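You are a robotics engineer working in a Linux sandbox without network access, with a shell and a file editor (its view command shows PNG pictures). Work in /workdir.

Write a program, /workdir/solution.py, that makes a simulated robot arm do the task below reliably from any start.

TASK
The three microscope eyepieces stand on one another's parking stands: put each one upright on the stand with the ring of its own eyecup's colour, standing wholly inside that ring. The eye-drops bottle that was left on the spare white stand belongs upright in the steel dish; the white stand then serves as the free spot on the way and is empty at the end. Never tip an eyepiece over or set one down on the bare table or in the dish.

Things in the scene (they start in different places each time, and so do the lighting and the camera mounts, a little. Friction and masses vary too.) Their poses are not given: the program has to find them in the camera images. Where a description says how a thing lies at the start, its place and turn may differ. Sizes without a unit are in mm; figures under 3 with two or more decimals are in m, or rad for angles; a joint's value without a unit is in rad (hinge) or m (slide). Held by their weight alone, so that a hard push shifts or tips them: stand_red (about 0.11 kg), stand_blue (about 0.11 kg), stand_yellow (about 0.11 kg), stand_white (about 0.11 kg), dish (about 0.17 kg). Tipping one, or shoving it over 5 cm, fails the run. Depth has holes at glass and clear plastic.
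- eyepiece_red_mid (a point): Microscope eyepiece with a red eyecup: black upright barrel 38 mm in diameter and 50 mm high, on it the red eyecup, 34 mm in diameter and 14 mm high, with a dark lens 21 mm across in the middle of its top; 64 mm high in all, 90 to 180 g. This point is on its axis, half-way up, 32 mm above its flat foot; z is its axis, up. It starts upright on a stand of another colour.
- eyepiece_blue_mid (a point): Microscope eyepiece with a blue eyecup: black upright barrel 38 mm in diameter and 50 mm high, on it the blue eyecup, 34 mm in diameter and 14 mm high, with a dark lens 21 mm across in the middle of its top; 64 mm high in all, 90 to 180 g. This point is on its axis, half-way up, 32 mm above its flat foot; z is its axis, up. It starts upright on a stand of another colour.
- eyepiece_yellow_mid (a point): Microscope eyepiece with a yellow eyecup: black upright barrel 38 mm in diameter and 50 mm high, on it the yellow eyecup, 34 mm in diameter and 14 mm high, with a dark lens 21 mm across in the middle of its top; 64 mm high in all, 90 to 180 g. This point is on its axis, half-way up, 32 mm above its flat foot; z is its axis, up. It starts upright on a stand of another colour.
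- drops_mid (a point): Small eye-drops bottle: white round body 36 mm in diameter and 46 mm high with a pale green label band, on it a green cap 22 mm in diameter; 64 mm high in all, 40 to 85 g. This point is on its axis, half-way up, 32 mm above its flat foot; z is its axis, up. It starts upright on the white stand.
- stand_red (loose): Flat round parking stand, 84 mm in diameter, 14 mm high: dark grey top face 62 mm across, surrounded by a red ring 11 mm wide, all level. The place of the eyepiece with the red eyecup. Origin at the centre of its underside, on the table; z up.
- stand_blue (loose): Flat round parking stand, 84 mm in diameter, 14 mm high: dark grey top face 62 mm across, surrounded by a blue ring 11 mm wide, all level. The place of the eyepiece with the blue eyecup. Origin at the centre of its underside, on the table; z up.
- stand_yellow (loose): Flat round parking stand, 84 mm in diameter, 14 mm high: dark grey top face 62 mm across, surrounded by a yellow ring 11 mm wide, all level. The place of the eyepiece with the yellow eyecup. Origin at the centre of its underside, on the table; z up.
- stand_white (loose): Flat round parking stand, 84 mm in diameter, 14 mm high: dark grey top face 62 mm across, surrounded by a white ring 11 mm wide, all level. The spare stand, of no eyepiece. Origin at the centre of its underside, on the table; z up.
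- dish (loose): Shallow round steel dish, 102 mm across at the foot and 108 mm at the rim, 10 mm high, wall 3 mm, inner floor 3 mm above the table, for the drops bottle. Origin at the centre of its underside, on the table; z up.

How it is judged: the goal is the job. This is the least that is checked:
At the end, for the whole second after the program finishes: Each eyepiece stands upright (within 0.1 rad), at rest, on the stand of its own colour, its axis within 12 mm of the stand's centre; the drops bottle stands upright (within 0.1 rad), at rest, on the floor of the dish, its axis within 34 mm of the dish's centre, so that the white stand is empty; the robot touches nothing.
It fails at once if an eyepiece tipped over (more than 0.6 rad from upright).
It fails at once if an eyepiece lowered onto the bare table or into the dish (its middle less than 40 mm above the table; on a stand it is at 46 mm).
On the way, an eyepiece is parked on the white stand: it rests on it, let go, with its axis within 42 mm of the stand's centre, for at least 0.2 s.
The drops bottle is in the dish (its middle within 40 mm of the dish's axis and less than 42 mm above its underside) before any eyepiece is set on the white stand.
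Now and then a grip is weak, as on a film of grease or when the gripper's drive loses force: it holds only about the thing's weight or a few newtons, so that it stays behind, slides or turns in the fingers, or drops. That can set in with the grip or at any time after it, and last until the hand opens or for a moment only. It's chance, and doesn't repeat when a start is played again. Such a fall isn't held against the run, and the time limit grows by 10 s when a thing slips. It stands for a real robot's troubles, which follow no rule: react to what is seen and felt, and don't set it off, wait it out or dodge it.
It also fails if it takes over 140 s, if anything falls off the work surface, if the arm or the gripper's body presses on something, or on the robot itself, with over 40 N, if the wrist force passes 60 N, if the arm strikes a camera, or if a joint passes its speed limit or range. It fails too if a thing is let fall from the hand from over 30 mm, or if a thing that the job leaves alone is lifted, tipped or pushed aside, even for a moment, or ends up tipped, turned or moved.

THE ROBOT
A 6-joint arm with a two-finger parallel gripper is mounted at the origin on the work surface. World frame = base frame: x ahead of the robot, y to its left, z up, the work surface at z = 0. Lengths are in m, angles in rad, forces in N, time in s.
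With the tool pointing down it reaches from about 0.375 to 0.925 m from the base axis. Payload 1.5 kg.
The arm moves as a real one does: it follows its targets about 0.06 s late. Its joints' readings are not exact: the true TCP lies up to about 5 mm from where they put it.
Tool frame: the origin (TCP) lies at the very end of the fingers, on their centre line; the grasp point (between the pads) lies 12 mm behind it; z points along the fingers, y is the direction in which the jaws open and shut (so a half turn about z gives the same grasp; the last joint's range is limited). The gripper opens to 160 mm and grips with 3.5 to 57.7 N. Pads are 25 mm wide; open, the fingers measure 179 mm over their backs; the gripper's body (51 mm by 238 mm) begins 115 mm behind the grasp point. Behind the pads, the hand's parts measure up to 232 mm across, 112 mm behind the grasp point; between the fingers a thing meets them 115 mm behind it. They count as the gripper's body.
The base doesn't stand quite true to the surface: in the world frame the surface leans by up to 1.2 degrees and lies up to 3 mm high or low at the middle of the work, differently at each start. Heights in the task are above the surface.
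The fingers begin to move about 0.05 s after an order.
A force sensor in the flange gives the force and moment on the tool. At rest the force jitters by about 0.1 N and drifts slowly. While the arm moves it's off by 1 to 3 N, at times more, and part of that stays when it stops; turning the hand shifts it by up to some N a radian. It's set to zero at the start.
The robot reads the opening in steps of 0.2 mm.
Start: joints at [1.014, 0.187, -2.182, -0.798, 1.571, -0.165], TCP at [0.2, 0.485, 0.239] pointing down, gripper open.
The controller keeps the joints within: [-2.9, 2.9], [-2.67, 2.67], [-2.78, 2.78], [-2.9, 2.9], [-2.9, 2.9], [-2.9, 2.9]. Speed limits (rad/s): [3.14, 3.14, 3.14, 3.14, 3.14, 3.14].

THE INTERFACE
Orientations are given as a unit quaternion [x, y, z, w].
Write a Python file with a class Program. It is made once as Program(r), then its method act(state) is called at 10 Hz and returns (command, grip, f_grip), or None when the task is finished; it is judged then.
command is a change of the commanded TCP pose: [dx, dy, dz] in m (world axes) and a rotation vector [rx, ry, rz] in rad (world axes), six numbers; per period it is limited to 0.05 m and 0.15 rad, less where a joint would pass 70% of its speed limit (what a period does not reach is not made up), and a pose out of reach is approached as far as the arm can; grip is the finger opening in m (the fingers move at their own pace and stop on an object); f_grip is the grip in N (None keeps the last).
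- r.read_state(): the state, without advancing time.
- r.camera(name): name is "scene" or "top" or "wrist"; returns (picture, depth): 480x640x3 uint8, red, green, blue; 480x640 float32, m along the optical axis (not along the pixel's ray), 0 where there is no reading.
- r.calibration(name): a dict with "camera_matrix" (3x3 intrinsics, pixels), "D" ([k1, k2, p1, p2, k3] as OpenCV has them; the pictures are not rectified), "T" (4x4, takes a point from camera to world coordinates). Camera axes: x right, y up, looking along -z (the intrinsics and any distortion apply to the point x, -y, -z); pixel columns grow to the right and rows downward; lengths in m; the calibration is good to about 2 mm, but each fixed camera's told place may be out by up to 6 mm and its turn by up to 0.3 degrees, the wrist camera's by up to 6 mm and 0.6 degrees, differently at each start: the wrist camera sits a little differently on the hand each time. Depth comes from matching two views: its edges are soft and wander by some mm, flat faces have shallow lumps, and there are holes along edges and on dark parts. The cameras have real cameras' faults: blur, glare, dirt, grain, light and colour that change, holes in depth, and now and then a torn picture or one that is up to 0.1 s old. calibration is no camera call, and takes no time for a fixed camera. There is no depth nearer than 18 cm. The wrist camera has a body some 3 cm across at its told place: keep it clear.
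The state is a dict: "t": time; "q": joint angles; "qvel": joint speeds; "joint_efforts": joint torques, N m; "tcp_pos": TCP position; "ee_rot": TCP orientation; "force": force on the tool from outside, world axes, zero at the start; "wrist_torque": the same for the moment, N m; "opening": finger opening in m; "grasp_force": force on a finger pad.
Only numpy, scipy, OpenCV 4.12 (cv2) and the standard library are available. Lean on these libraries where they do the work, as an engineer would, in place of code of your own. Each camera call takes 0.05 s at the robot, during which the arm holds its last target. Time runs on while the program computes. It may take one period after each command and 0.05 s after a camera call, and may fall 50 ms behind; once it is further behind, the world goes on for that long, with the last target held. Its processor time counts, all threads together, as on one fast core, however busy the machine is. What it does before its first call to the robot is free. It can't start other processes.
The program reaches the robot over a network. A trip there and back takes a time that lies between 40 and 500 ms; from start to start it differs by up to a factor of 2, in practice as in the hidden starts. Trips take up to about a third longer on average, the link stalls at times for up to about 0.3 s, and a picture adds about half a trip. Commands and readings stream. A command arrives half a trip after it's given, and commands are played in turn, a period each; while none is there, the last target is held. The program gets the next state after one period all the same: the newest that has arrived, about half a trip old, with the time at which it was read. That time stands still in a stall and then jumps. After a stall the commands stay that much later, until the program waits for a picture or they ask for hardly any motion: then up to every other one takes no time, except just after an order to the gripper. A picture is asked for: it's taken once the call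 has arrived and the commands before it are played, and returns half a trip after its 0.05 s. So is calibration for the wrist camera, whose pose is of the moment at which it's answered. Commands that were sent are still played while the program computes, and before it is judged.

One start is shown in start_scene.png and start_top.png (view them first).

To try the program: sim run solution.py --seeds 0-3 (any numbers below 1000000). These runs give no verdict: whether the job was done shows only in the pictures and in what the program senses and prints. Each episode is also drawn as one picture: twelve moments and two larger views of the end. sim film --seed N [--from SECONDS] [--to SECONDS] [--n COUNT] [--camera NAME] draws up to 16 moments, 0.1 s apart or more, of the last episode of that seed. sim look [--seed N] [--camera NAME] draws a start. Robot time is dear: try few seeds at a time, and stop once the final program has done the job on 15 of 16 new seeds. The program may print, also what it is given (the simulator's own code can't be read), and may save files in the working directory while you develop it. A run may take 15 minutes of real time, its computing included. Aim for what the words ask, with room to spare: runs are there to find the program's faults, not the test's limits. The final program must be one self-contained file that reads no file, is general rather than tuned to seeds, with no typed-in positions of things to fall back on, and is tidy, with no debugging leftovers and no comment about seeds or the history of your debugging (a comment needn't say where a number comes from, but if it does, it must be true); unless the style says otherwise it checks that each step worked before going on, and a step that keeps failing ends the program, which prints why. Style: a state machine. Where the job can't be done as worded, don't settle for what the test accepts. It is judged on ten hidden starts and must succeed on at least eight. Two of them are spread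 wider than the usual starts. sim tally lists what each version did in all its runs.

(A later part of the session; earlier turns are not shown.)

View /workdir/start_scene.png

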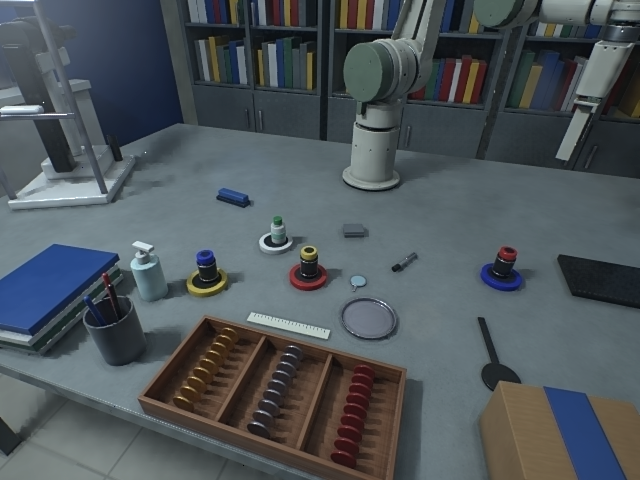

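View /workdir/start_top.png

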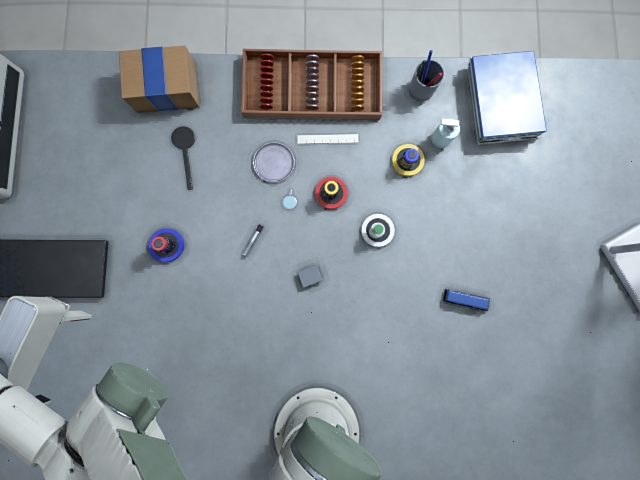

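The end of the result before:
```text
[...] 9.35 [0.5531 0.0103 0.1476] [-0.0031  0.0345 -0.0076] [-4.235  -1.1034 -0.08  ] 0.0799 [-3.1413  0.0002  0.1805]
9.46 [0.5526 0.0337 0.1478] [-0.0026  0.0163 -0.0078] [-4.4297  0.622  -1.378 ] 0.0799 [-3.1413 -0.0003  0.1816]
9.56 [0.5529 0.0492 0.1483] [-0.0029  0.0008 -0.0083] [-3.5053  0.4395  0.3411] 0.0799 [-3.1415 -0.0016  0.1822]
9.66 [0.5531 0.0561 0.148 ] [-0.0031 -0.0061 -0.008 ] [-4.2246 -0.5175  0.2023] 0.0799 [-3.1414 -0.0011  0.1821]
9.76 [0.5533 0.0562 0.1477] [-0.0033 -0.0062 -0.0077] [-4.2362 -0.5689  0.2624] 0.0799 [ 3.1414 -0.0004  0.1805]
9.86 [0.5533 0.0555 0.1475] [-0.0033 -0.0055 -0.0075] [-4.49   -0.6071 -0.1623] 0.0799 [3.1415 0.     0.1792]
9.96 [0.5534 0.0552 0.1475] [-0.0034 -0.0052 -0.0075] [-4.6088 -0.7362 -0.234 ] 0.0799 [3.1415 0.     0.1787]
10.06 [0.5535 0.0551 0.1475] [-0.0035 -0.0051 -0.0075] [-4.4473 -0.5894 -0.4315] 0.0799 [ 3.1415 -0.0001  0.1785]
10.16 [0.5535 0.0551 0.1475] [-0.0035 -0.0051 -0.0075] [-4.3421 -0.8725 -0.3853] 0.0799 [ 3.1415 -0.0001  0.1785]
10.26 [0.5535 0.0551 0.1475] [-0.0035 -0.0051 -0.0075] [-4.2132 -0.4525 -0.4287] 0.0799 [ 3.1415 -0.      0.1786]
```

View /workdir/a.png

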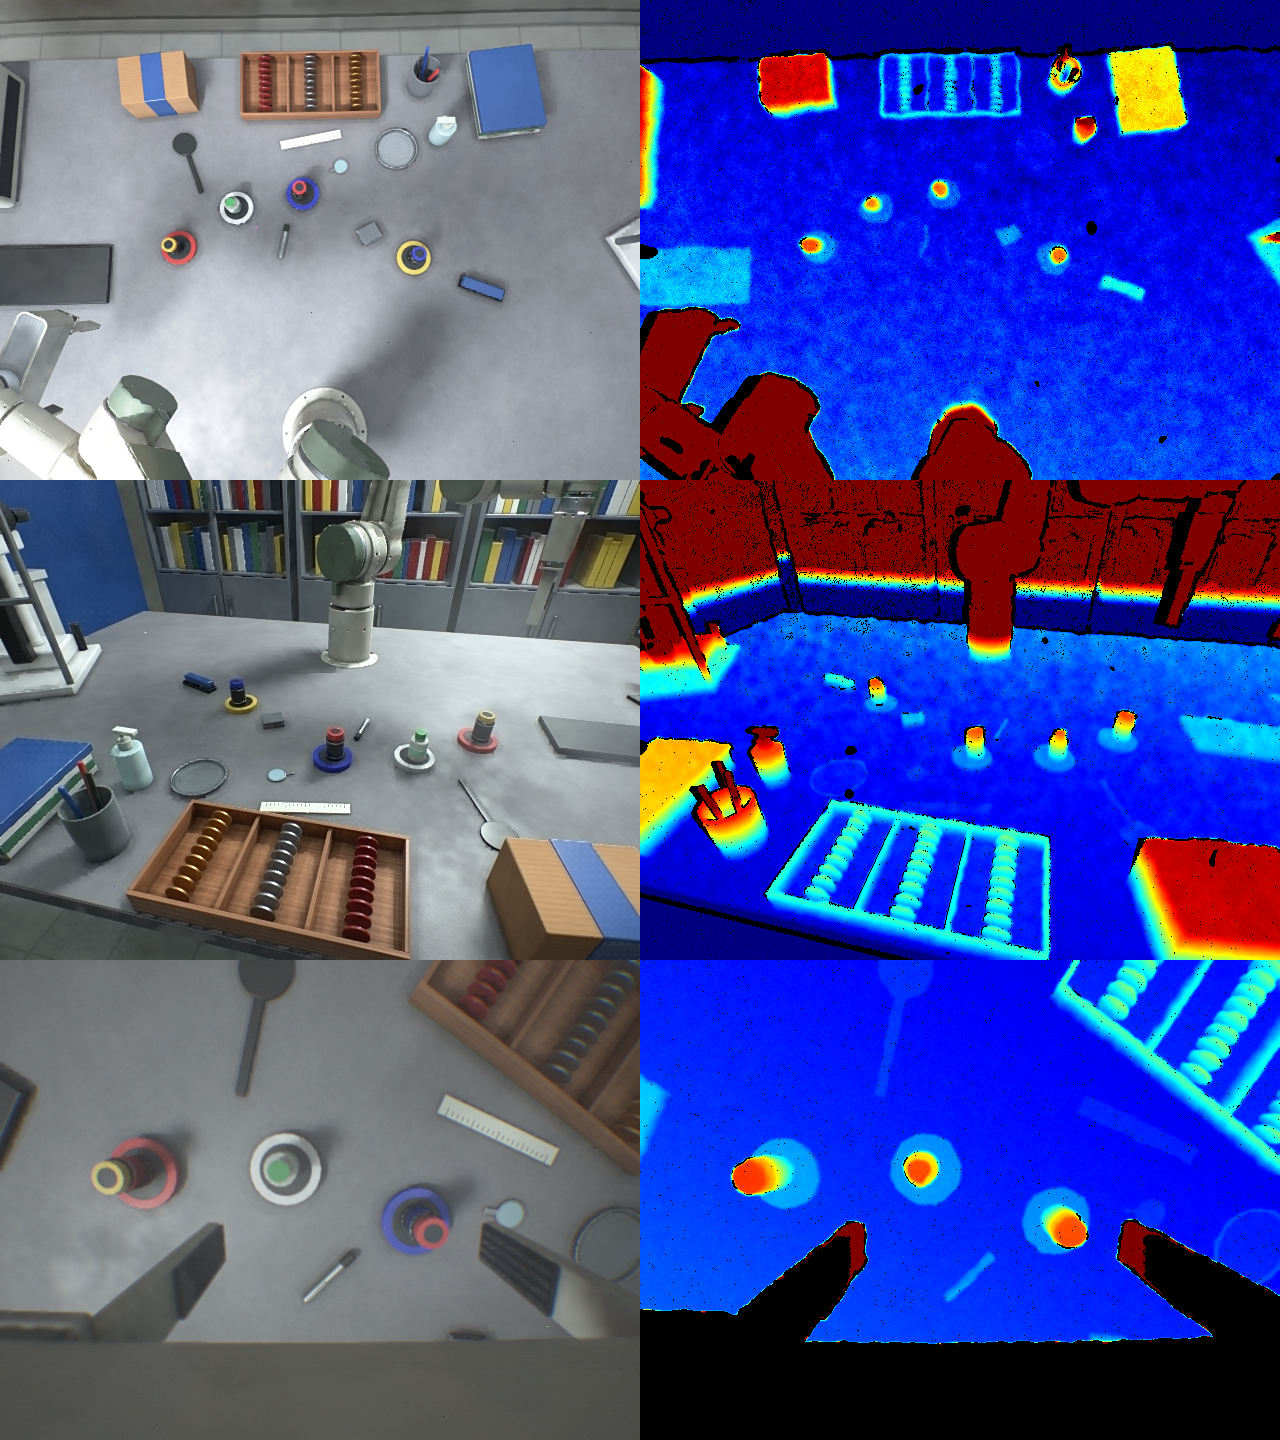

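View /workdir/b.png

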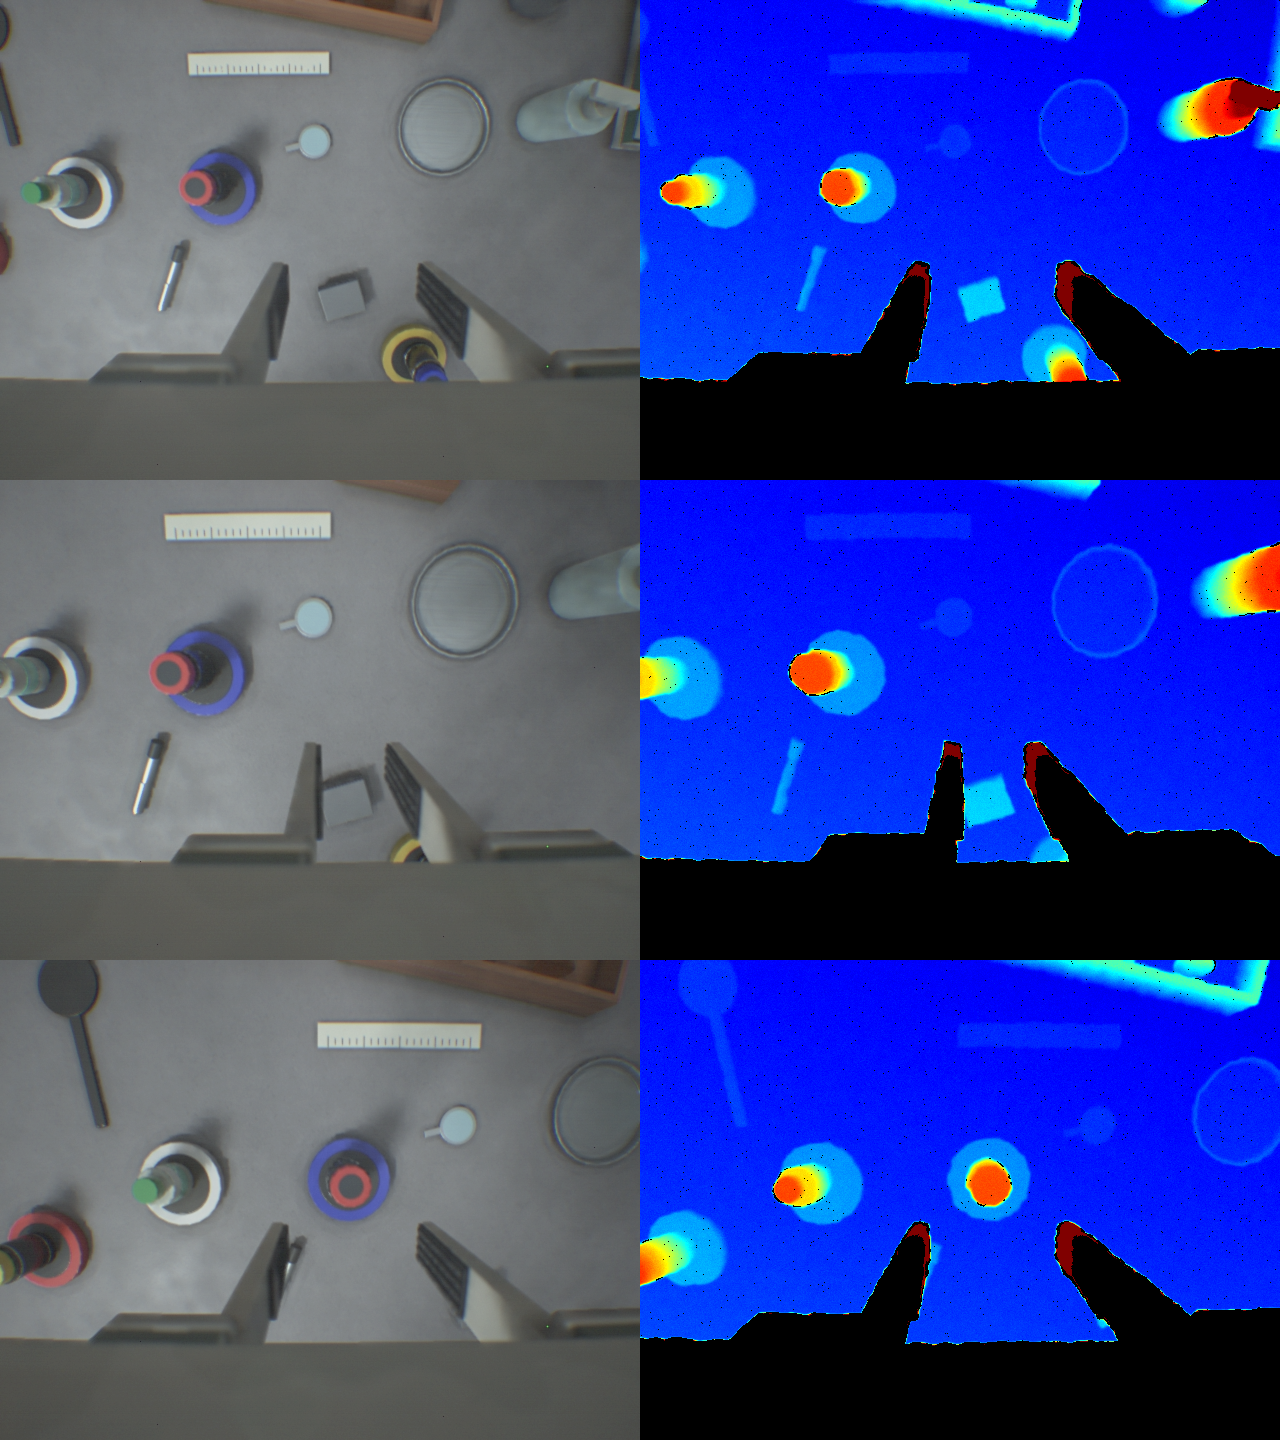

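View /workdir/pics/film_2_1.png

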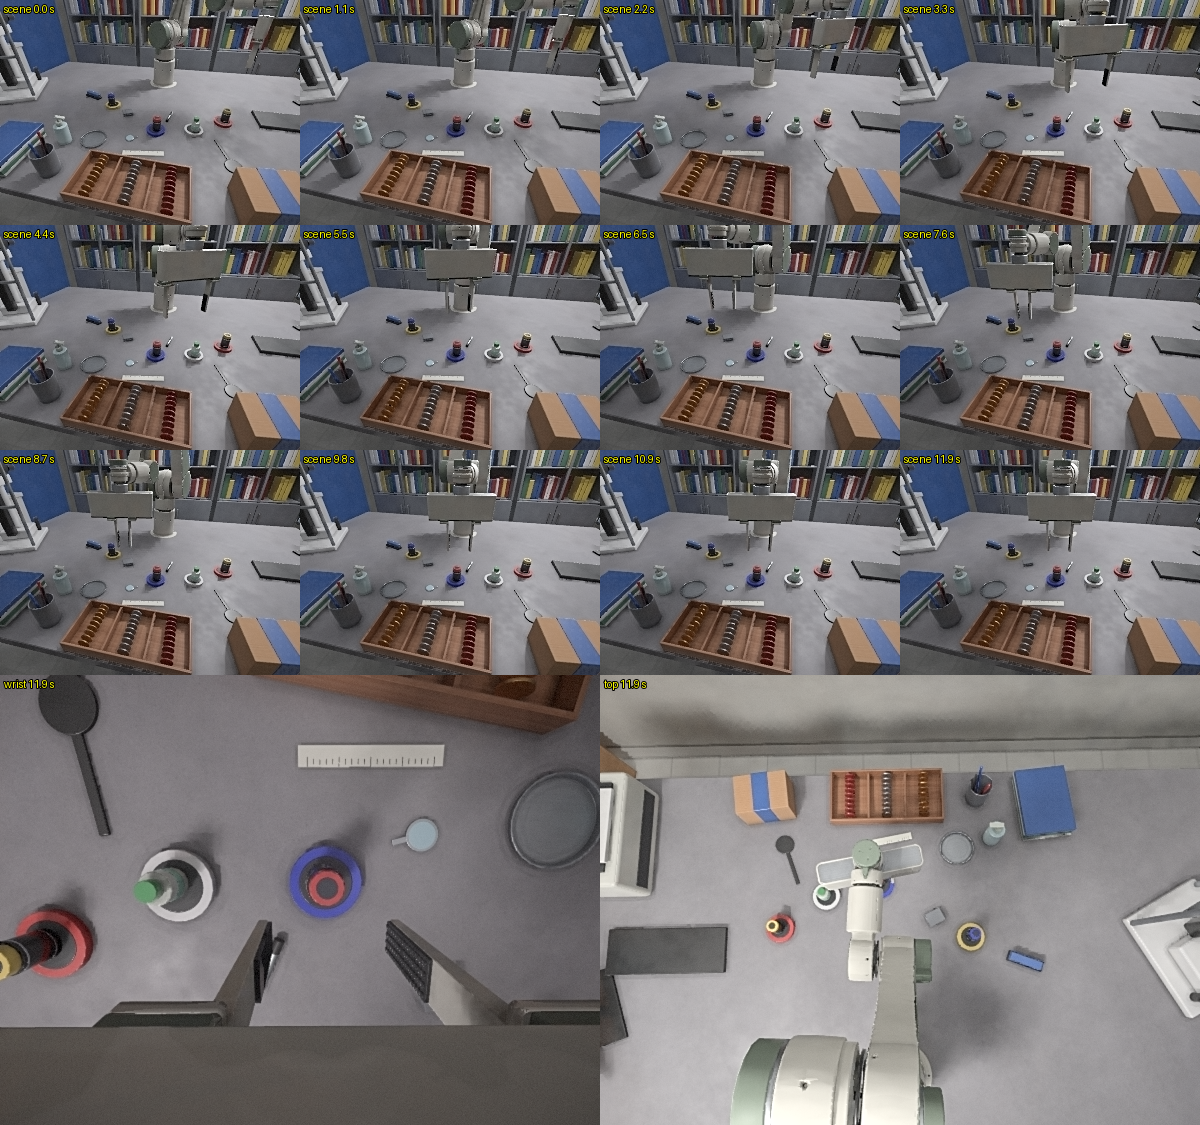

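```bash
cd /workdir; cat > head.py <<'E'
"""Sort three microscope eyepieces onto the stands of their own colours.

The fixed cameras find the stands, the dish and the obstacles. The wrist camera
measures each thing just before it is gripped or set down, and again afterwards.
Places are (x, y) on the work surface; heights named h are above that surface.
"""
from dataclasses import dataclass
from itertools import permutations, product

import cv2
import numpy as np
from scipy.ndimage import distance_transform_edt, gaussian_filter1d
from scipy.optimize import least_squares, linear_sum_assignment
from scipy.spatial.transform import Rotation

cv2.setNumThreads(1)

# Things
EYEPIECES = ("red", "blue", "yellow")
BOTTLE = "green"                     # items are named by the colour of their tops
STANDS = EYEPIECES + ("white",)
STAND_H, DISH_FLOOR_H, DISH_RIM_H, DISH_RIM_R = 0.014, 0.003, 0.010, 0.0525
ITEM_H = 0.064


@dataclass(frozen=True)
class Ring:
    """A coloured upright cylinder, with a dark disc on its top unless inner is 0."""
    outer: float
    inner: float
    wall: float


STAND_RING = Ring(0.042, 0.031, STAND_H)
EYECUP = Ring(0.017, 0.0105, 0.014)
CAP = Ring(0.011, 0.0, 0.018)

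# Map of the work surface
CELL = 0.003
MAP_ORIGIN = np.array([0.10, -0.75])
MAP_SHAPE = (320, 500)
MAP_XY = MAP_ORIGIN + CELL * np.stack(np.indices(MAP_SHAPE), -1)
MAP_RANGE = np.linalg.norm(MAP_XY, axis=-1)
REACHABLE = (MAP_RANGE > 0.33) & (MAP_RANGE < 0.93)


def cell_of(xy):
    """Map indices of one place or of an array of places."""
    ij = np.rint((np.asarray(xy) - MAP_ORIGIN) / CELL).astype(int)
    return np.clip(ij[..., 0], 0, MAP_SHAPE[0] - 1), np.clip(ij[..., 1], 0, MAP_SHAPE[1] - 1)


def near(xy, radius):
    """Mask of the map cells within radius of a place."""
    return np.hypot(MAP_XY[..., 0] - xy[0], MAP_XY[..., 1] - xy[1]) < radius


def unit(angle):
    return np.stack([np.cos(angle), np.sin(angle)], -1)


def colourness(rgb, colour):
    """How strongly white-balanced pixels show a colour, in units of the table's brightness."""
    r, g, b = rgb[..., 0], rgb[..., 1], rgb[..., 2]
    if colour == "red":
        return r - g - np.abs(g - b)
    if colour == "blue":
        return b - np.maximum(r, g)
    if colour == "yellow":
        return np.minimum(r, g) - b
    if colour == "green":
        return g - np.maximum(r, b)
    return np.minimum(np.minimum(r, g), b) / 2


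@dataclass
class Fit:
    xy: np.ndarray
    support: float                   # share of the outline that was found


class View:
    """A colour and depth picture, referred to the work surface that it shows."""

    _rays = {}

    def __init__(self, name, picture, depth, calibration):
        self.K, self.D = calibration["camera_matrix"], calibration["D"]
        self.rotation = calibration["T"][:3, :3] * [1, -1, -1]
        self.origin = calibration["T"][:3, 3]
        if name not in self._rays:
            pixels = np.stack(np.indices(depth.shape)[::-1], -1).astype(np.float32)
            flat = cv2.undistortPoints(pixels.reshape(-1, 1, 2), self.K, self.D)
            self._rays[name] = cv2.convertPointsToHomogeneous(flat).reshape(*depth.shape, 3)
        turn = self.rotation.T.astype(np.float32)
        points = (self._rays[name] * depth[..., None]) @ turn + self.origin.astype(np.float32)
        self.valid = depth > 0
        self._fit_surface(points[::6, ::6][self.valid[::6, ::6]])
        self.h = (points - [0, 0, self.slope[2]]) @ self.normal
        self.xy = points[..., :2] - self.h[..., None] * self.normal[:2]
        bare = (self.valid & (np.abs(self.h) < 0.004))[::4, ::4]
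        grey = np.median(picture[::4, ::4][bare], axis=0)
        self.rgb = (picture / np.maximum(grey, 1)).astype(np.float32)

    def _fit_surface(self, points):
        points = points[(np.abs(points[:, 2]) < 0.04) & (points[:, 0] > 0.1)].astype(float)
        design = np.c_[points[:, :2], np.ones(len(points))]
        self.slope = np.array([0, 0, np.median(points[:, 2])])
        for band in (0.02, 0.012, 0.008, 0.005, 0.004, 0.003, 0.003):
            keep = np.abs(design @ self.slope - points[:, 2]) < band
            self.slope = np.linalg.lstsq(design[keep], points[keep, 2], rcond=None)[0]
        normal = np.array([-self.slope[0], -self.slope[1], 1])
        self.normal = normal / np.linalg.norm(normal)

    def surface_z(self, xy):
        return xy @ self.slope[:2] + self.slope[2]

    def world(self, xy, h):
        foot = np.concatenate([xy, self.surface_z(xy)[..., None]], -1)
        return foot + np.asarray(h)[..., None] * self.normal

    def sample(self, image, xy, h, outside=np.nan):
        """Values of an image at the points h above a two-dimensional array of places."""
        local = (self.world(xy, h) - self.origin) @ self.rotation
        flat = local[..., :2] / np.maximum(local[..., 2:], 0.01)
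        r2 = np.minimum((flat ** 2).sum(-1, keepdims=True), 1.5)
        pixels = flat * (1 + r2 * (self.D[0] + r2 * self.D[1])) * np.diag(self.K)[:2] + self.K[:2, 2]
        return cv2.remap(image, pixels.astype(np.float32), None, cv2.INTER_LINEAR,
                         borderValue=(outside,) * 3)

    def height_map(self):
        """Greatest height seen in each map cell; NaN where nothing was seen."""
        heights = np.full(MAP_SHAPE, np.nan)
        np.fmax.at(heights, cell_of(self.xy[self.valid]), self.h[self.valid])
        heights[[0, -1]] = heights[:, [0, -1]] = np.nan
        return heights

    def fit_ring(self, ring, colour, guess, h, search=0.015):
        """Centre of a coloured ring whose top is at height h, from its colour edges."""
        channel = cv2.GaussianBlur(colourness(self.rgb, colour), (0, 0), 0.8)
        rays = unit(np.linspace(0, 2 * np.pi, 60, endpoint=False))
        # Where the wall faces the camera, the outline is the wall's lower edge.
        facing = rays @ (self.origin[:2] - guess) > ring.outer
        edges = [(rays, np.full(60, ring.outer), h - ring.wall * facing, np.full(60, -1.0))]
        if ring.inner:
            edges.append((rays, np.full(60, ring.inner), np.full(60, h), np.ones(60)))
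        rays, radius, height, sign = (np.concatenate(part) for part in zip(*edges))

        def rise(centres, offset):
            at = centres + rays[:, None] * (radius[:, None, None] + offset[..., None])
            step = 0.0015 * rays[:, None]
            change = (self.sample(channel, at + step, height[:, None])
                      - self.sample(channel, at - step, height[:, None]))
            return np.nan_to_num(change * sign[:, None])

        span = np.arange(-search, search + 1e-6, 0.0015)
        centres = guess + np.array(list(product(span, span)))
        votes = np.sqrt(np.maximum(rise(centres, np.zeros(1)), 0)).sum(0)
        centre = centres[votes.argmax()]

        offsets = np.linspace(-0.004, 0.004, 33)
        profile = gaussian_filter1d(rise(centre, offsets), 2, axis=1)
        strength, found = profile.max(1), offsets[profile.argmax(1)]
        good = (strength > max(0.04, 0.25 * np.percentile(strength, 85))) & (np.abs(found) < 0.0039)
        if good.sum() < 10:
            return Fit(centre, 0.0)
        # The third unknown is how far blur has spread the colour over both edges.
        design, found = np.c_[rays, -sign][good], found[good]
        result = least_squares(lambda p: np.r_[design @ p - found, 2 * p[2]], np.zeros(3),
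                               loss="cauchy", f_scale=0.0006, x_scale=0.001)
        inliers = np.abs(design @ result.x - found) < 0.0012
        return Fit(centre + result.x[:2], inliers.sum() / len(rays))

    def ring_colours(self, ring, xy, h):
        """Median white-balanced colour round the top of a ring."""
        radius = (ring.outer + ring.inner) / 2
        places = xy + radius * unit(np.linspace(0, 2 * np.pi, 40, endpoint=False))
        return np.median(self.sample(self.rgb, places[None], h, outside=1.0)[0], axis=0)

    def dish_votes(self):
        """For each map cell, how well edges in the picture follow a dish's rim round it."""
        grey = cv2.GaussianBlur(self.rgb.mean(2), (0, 0), 0.7)
        flat = self.sample(grey, MAP_XY, DISH_RIM_H - 0.002)
        gradient = np.nan_to_num(cv2.Sobel(flat, -1, 0, 1) + 1j * cv2.Sobel(flat, -1, 1, 0))
        direction = gradient ** 2 / (np.abs(gradient) ** 2 + 0.3 ** 2)
        di, dj = CELL * (np.indices((43, 43)) - 21)
        band = np.exp(-0.5 * ((np.hypot(di, dj) - DISH_RIM_R) / 0.003) ** 2)
        kernel = band / band.sum() * np.exp(2j * np.arctan2(dj, di))
        return sum(cv2.filter2D(np.float32(part(direction)), -1, np.float32(part(kernel)))
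                   for part in (np.real, np.imag))
E
cat > t1.py <<'E'
import pickle,glob,time
from head import *
np.set_printoptions(precision=4,suppress=True,linewidth=160)
out=[]
for f in sorted(glob.glob('data/p0*')):
    shots,log=pickle.load(open(f,'rb'))
    t=time.time();V=[View(n,im,d,c) for n,im,d,c,*_ in shots];print('t',(time.time()-t)/len(V))
    H=V[0].height_map()
    n,lab,st,cen=cv2.connectedComponentsWithStats(((H>0.05)&REACHABLE).astype(np.uint8))
    posts=[]
    for i in range(1,n):
        xy=MAP_ORIGIN+CELL*cen[i][::-1]; hm=np.nanmax(H[lab==i])
        if st[i,4]>20: print(xy,st[i,4],hm)
        if 50<st[i,4]<300 and hm<0.09: posts.append(xy)
    for p in posts:
        print('post',p)
        for k,v in enumerate(V):
            if k in(1,3,5,6):continue
            t=time.time()
            a=max([(v.fit_ring(STAND_RING,c,p,STAND_H,0.021),c) for c in STANDS],key=lambda x:x[0].support)
            b=max([(v.fit_ring(CAP if c==BOTTLE else EYECUP,c,p,.078,.021),c) for c in EYEPIECES+(BOTTLE,)],key=lambda x:x[0].support)
            m=v.valid&(np.linalg.norm(v.xy-b[0].xy,axis=-1)<0.008)
            print('  ',shots[k][0],a[1],a[0].xy,round(a[0].support,2),b[1],b[0].xy-a[0].xy,round(b[0].support,2),v.ring_colours(STAND_RING,a[0].xy,.014),np.median(v.h[m]) if m.any() else 0,round(time.time()-t,3))
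    for k,v in enumerate(V):
        d=v.dish_votes()*REACHABLE;i=np.unravel_index(d.argmax(),d.shape);print(shots[k][0],v.slope,MAP_XY[i],d.max(),(d*~near(MAP_XY[i],.03)).max(), np.nanmax(v.height_map()[(MAP_XY[...,0]>.6)&(MAP_XY[...,1]<-.2)&(MAP_XY[...,0]<.8)&(MAP_XY[...,1]>-.4)]))
    out.append(np.vstack([cv2.applyColorMap(np.clip(np.nan_to_num(v.height_map(),nan=-1)/.1*255+25,0,255).astype(np.uint8),cv2.COLORMAP_JET) for v in (V[0],V[1],V[2],V[7])]))
cv2.imwrite('a.png',np.hstack(out))
E
python3 t1.py
```

View /workdir/a.png

```text
t 0.04028933048248291
[0.1855 0.4043] 1830 0.5554214377549335
[0.114  0.5198] 37 0.2693786416160628
[ 0.4025 -0.2258] 114 0.08045854075770044
[0.4393 0.3682] 134 0.0836133503961367
[ 0.4344 -0.7175] 33 0.11828979895155982
[0.5367 0.226 ] 96 0.08008782166433025
[0.5713 0.059 ] 124 0.08397610621940205
[ 0.7094 -0.3005] 160 0.12884355832269317
[ 0.7611 -0.4534] 1442 0.07985148001316457
[0.813  0.3925] 825 0.1084332927642167
[ 0.8564 -0.2576] 226 0.13753965923627673
post [ 0.4025 -0.2258]
   top yellow [ 0.4005 -0.2229] 0.87 blue [ 0.0053 -0.0013] 0.65 [1.5677 1.4362 0.7689] 0.07665611423294755 0.197
   scene white [ 0.4096 -0.2295] 0.45 blue [ 0.0002 -0.0038] 0.27 [1.2263 1.1152 0.7534] 0.07731250007820087 0.167
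   wrist red [ 0.4115 -0.2213] 0.0 red [0.012  0.0165] 0.0 [0.682  0.6659 0.6166] 0 0.152
   wrist yellow [ 0.3993 -0.2243] 0.62 blue [ 0.0065 -0.0013] 0.42 [1.2364 1.1181 0.6887] 0.07815091433112734 0.176
   wrist yellow [ 0.3996 -0.2244] 0.18 blue [0.0207 0.0107] 0.07 [0.7561 0.7441 0.6859] 0.01746591388477689 0.169
   wrist red [ 0.404  -0.2393] 0.0 red [ 0.0105 -0.006 ] 0.0 [0.6774 0.6695 0.6249] 0 0.152
post [0.4393 0.3682]
   top red [0.4383 0.3673] 0.71 yellow [0.0013 0.0021] 0.72 [1.4688 0.6042 0.5896] 0.07887623961178336 0.176
   scene red [0.4474 0.3546] 0.39 yellow [-0.0012  0.0037] 0.2 [1.3562 0.9285 0.918 ] 0.07717020052431 0.171
   wrist red [0.4339 0.3612] 0.66 yellow [0.0021 0.0034] 0.86 [1.3924 0.8453 0.8166] 0.07857681997480476 0.175
   wrist red [0.4361 0.3641] 0.12 red [-0.0178 -0.0169] 0.0 [1. 1. 1.] 0 0.157
   wrist red [0.4183 0.3472] 0.0 red [0. 0.] 0.0 [1. 1. 1.] 0 0.15
   wrist red [0.4351 0.3636] 0.8 blue [ 0.0142 -0.0144] 0.27 [1.3263 0.6822 0.6809] 0.04749545777042724 0.175
post [0.5367 0.226 ]
   top white [0.5365 0.2248] 0.86 green [0.0039 0.0045] 0.85 [1.5249 1.5216 1.4708] 0.07440833250815239 0.17
   scene white [0.5436 0.2135] 0.52 green [0.0026 0.0036] 0.5 [1.5012 1.5091 1.4742] 0.07629561525249054 0.156
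   wrist white [0.532  0.2187] 1.0 green [0.0027 0.0039] 1.0 [1.6319 1.6512 1.6095] 0.07777718998187927 0.167
   wrist white [0.5343 0.2208] 0.58 blue [0.0035 0.0035] 0.51 [1.5495 1.5774 1.5556] 0.07793235440517068 0.164
   wrist white [0.5342 0.2205] 0.52 yellow [ 0.0076 -0.0127] 0.28 [1.5017 1.5181 1.487 ] 0.040026998173118805 0.169
   wrist white [0.5334 0.2208] 0.68 green [0.0034 0.0048] 0.77 [1.5756 1.6053 1.5721] 0.0779149270161428 0.164
post [0.5713 0.059 ]
   top blue [0.5708 0.0552] 0.81 green [0.0035 0.0052] 0.73 [0.441  0.5116 1.2128] 0.07776696842181852 0.184
   scene blue [0.5743 0.0452] 0.51 green [-0.0176  0.0024] 0.42 [0.3971 0.4557 0.8836] 0.06976112789591331 0.182
   wrist blue [0.5657 0.0495] 0.63 red [0.0037 0.005 ] 0.72 [0.7364 0.7804 1.3064] 0.07810070151673841 0.182
   wrist blue [0.568 0.053] 0.67 red [0.0037 0.005 ] 0.67 [0.7467 0.7637 1.3877] 0.07848168218807311 0.176
   wrist blue [0.5679 0.0531] 0.67 red [0.0037 0.0049] 0.66 [0.7307 0.7485 1.3398] 0.07806629889212316 0.179
   wrist blue [0.5673 0.052 ] 0.88 green [0.0027 0.0042] 1.0 [0.6882 0.7472 1.376 ] 0.07821589009569464 0.171
top [-0.0176  0.0039  0.0032] [ 0.691 -0.198] 0.4894082 0.40442097 0.12884355832269317
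top [-0.018   0.0041  0.0033] [ 0.691 -0.198] 0.48988587 0.40580913 0.12811628528399013
scene [-0.0159  0.0016  0.0058] [ 0.703 -0.195] 0.5780577 0.36254424 0.12758810262901535
wrist [-0.0204 -0.0027  0.0092] [0.448 0.33 ] 0.28822678 0.23651806 nan
wrist [-0.0205 -0.0005  0.0097] [0.541 0.225] 0.35163212 0.32585043 0.035868948345176954
top [-0.0181  0.0041  0.0034] [ 0.676 -0.186] 0.45307088 0.4148964 0.12959837875736696
scene [-0.0159  0.0017  0.0059] [ 0.691 -0.192] 0.53216386 0.37259835 0.12742859800905718
wrist [-0.0196  0.0013  0.0096] [ 0.691 -0.192] 0.5357469 0.3505251 0.12849816359320831
wrist [-0.0197  0.0013  0.0098] [ 0.688 -0.189] 0.49449396 0.35079494 0.08941378613830643
wrist [-0.0193  0.0007  0.0093] [0.541 0.225] 0.38629812 0.35580024 0.010346902640312695
t 0.03024768829345703
[0.1974 0.3826] 1871 0.5655465086150094
[ 0.4272 -0.2748] 53 0.07811688974864492
[ 0.4398 -0.7218] 39 0.14454165412494488
[ 0.5429 -0.0816] 110 0.08265545911469142
[0.5865 0.2557] 120 0.08492490224369047
[ 0.664  -0.1106] 132 0.08407734300143012
[ 0.7649 -0.4559] 1235 0.07963824152158942
[ 0.7341 -0.3425] 187 0.12926740954896437
[0.8215 0.3771] 782 0.10959104223179417
[ 0.8602 -0.2678] 185 0.13283999230762655
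post [ 0.4272 -0.2748]
   top white [ 0.4351 -0.2706] 0.78 green [-0.0036 -0.0043] 0.97 [1.7452 1.7297 1.7201] 0.06937721049342134 0.176
   scene white [ 0.4255 -0.269 ] 0.52 green [-0.0042 -0.0036] 0.72 [1.6215 1.4999 1.5266] 0.07458771613808687 0.162
   wrist red [ 0.4452 -0.2793] 0.0 red [-0.0015  0.024 ] 0.0 [1.1167 1.0748 1.0288] 0 0.151
   wrist white [ 0.4224 -0.2715] 0.42 green [-0.0066 -0.006 ] 0.45 [1.1474 1.1195 1.0015] 0.0778581466257271 0.175
   wrist white [ 0.4296 -0.265 ] 0.15 yellow [ 0.0159 -0.0229] 0.17 [0.9516 0.9373 0.9027] 0.014886444679439392 0.172
   wrist blue [ 0.4216 -0.2727] 0.1 yellow [0.0212 0.0207] 0.07 [0.874  0.8587 0.8182] 0 0.162
post [ 0.5429 -0.0816]
   top yellow [ 0.5418 -0.0817] 0.75 blue [ 0.0011 -0.0002] 0.68 [1.8121 1.5712 0.7339] 0.07759053172893429 0.195
   scene white [ 0.5324 -0.0797] 0.48 blue [-0.0006  0.0001] 0.34 [1.5601 1.3902 0.817 ] 0.0780762360648957 0.168
   wrist yellow [ 0.5287 -0.0849] 0.72 blue [0.0022 0.0016] 1.0 [1.3072 1.1565 0.7193] 0.0786542211978793 0.166
   wrist yellow [ 0.5297 -0.0822] 0.89 blue [ 0.0028 -0.0006] 0.87 [1.461  1.3189 0.8174] 0.07819281164621174 0.17
   wrist yellow [ 0.5293 -0.082 ] 0.82 blue [0.0021 0.    ] 0.62 [1.4626 1.324  0.8043] 0.0787516686748785 0.18
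   wrist yellow [ 0.5275 -0.0826] 0.43 blue [0.0025 0.0006] 0.59 [0.9031 0.8921 0.7305] 0.07855538968264891 0.18
post [0.5865 0.2557]
   top red [0.5842 0.2596] 0.68 yellow [ 0.0041 -0.0022] 0.72 [1.783  0.7904 0.7827] 0.07916977233485684 0.192
   scene red [0.575  0.2619] 0.47 yellow [ 0.0018 -0.0007] 0.51 [1.2031 0.4756 0.4761] 0.07867142251764837 0.171
   wrist red [0.5731 0.2571] 1.0 yellow [ 0.0056 -0.0014] 0.94 [1.3605 0.6985 0.7053] 0.0786670880984785 0.175
   wrist red [0.5746 0.2609] 0.62 yellow [ 0.0055 -0.0016] 0.52 [1.3418 0.8397 0.8346] 0.07815764262843061 0.171
   wrist red [0.574 0.261] 0.46 red [-0.0085 -0.0262] 0.0 [1. 1. 1.] 0.013868456059756357 0.16
   wrist red [0.5723 0.26  ] 0.62 yellow [ 0.0056 -0.002 ] 0.93 [1.3351 0.82   0.807 ] 0.07837119099777762 0.16
post [ 0.664  -0.1106]
   top blue [ 0.6684 -0.1139] 0.72 red [-0.0033  0.0045] 0.6 [0.443  0.5154 1.4094] 0.07830734884096605 0.177
   scene blue [ 0.6573 -0.1129] 0.47 red [-0.0016  0.0039] 0.49 [0.4646 0.5197 1.1354] 0.07947438308218172 0.173
   wrist blue [ 0.6537 -0.1175] 0.49 red [0.0005 0.0025] 0.59 [0.5517 0.5887 1.1132] 0.07812036346796193 0.174
   wrist blue [ 0.6556 -0.1151] 0.92 red [0.0002 0.0036] 1.0 [0.7263 0.7638 1.312 ] 0.07844054872747523 0.184
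   wrist blue [ 0.6558 -0.1151] 0.92 green [0.0008 0.0023] 0.93 [0.694  0.7447 1.306 ] 0.0785403770410035 0.169
   wrist blue [ 0.6539 -0.1155] 0.63 red [-0.0003  0.0028] 0.79 [0.694  0.698  1.2114] 0.07848501734936537 0.166
top [0.0065 0.0145 0.0031] [0.46  0.132] 0.64077806 0.43904793 0.12926740954896437
top [0.0067 0.0142 0.003 ] [0.472 0.132] 0.64516073 0.442815 0.1285835979782322
scene [ 0.0038  0.0191 -0.0067] [0.46  0.141] 0.628145 0.414572 0.12732445228985992
wrist [ 0.007   0.0123 -0.005 ] [0.574 0.252] 0.24645397 0.24220735 nan
wrist [ 0.0053  0.0108 -0.0057] [0.457 0.129] 0.54524267 0.39743438 0.05527182512781833
top [0.0065 0.0142 0.0031] [0.73  0.273] 0.4192751 0.41808295 0.12932973661642197
scene [ 0.004   0.0193 -0.0069] [0.46  0.141] 0.6119255 0.41386956 0.12680428155538273
wrist [ 0.0041  0.0105 -0.0059] [0.457 0.129] 0.67917484 0.3140246 0.12402039745145362
wrist [ 0.0037  0.0104 -0.0054] [0.457 0.129] 0.69473815 0.31322795 0.0609734033416992
wrist [ 0.004  0.01  -0.005] [0.46  0.132] 0.41691834 0.32607478 0.0030824926400635924
/workdir/t1.py:25: RuntimeWarning: All-NaN slice encountered
  d=v.dish_votes()*REACHABLE;i=np.unravel_index(d.argmax(),d.shape);print(shots[k][0],v.slope,MAP_XY[i],d.max(),(d*~near(MAP_XY[i],.03)).max(), np.nanmax(v.height_map()[(MAP_XY[...,0]>.6)&(MAP_XY[...,1]<-.2)&(MAP_XY[...,0]<.8)&(MAP_XY[...,1]>-.4)]))
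```

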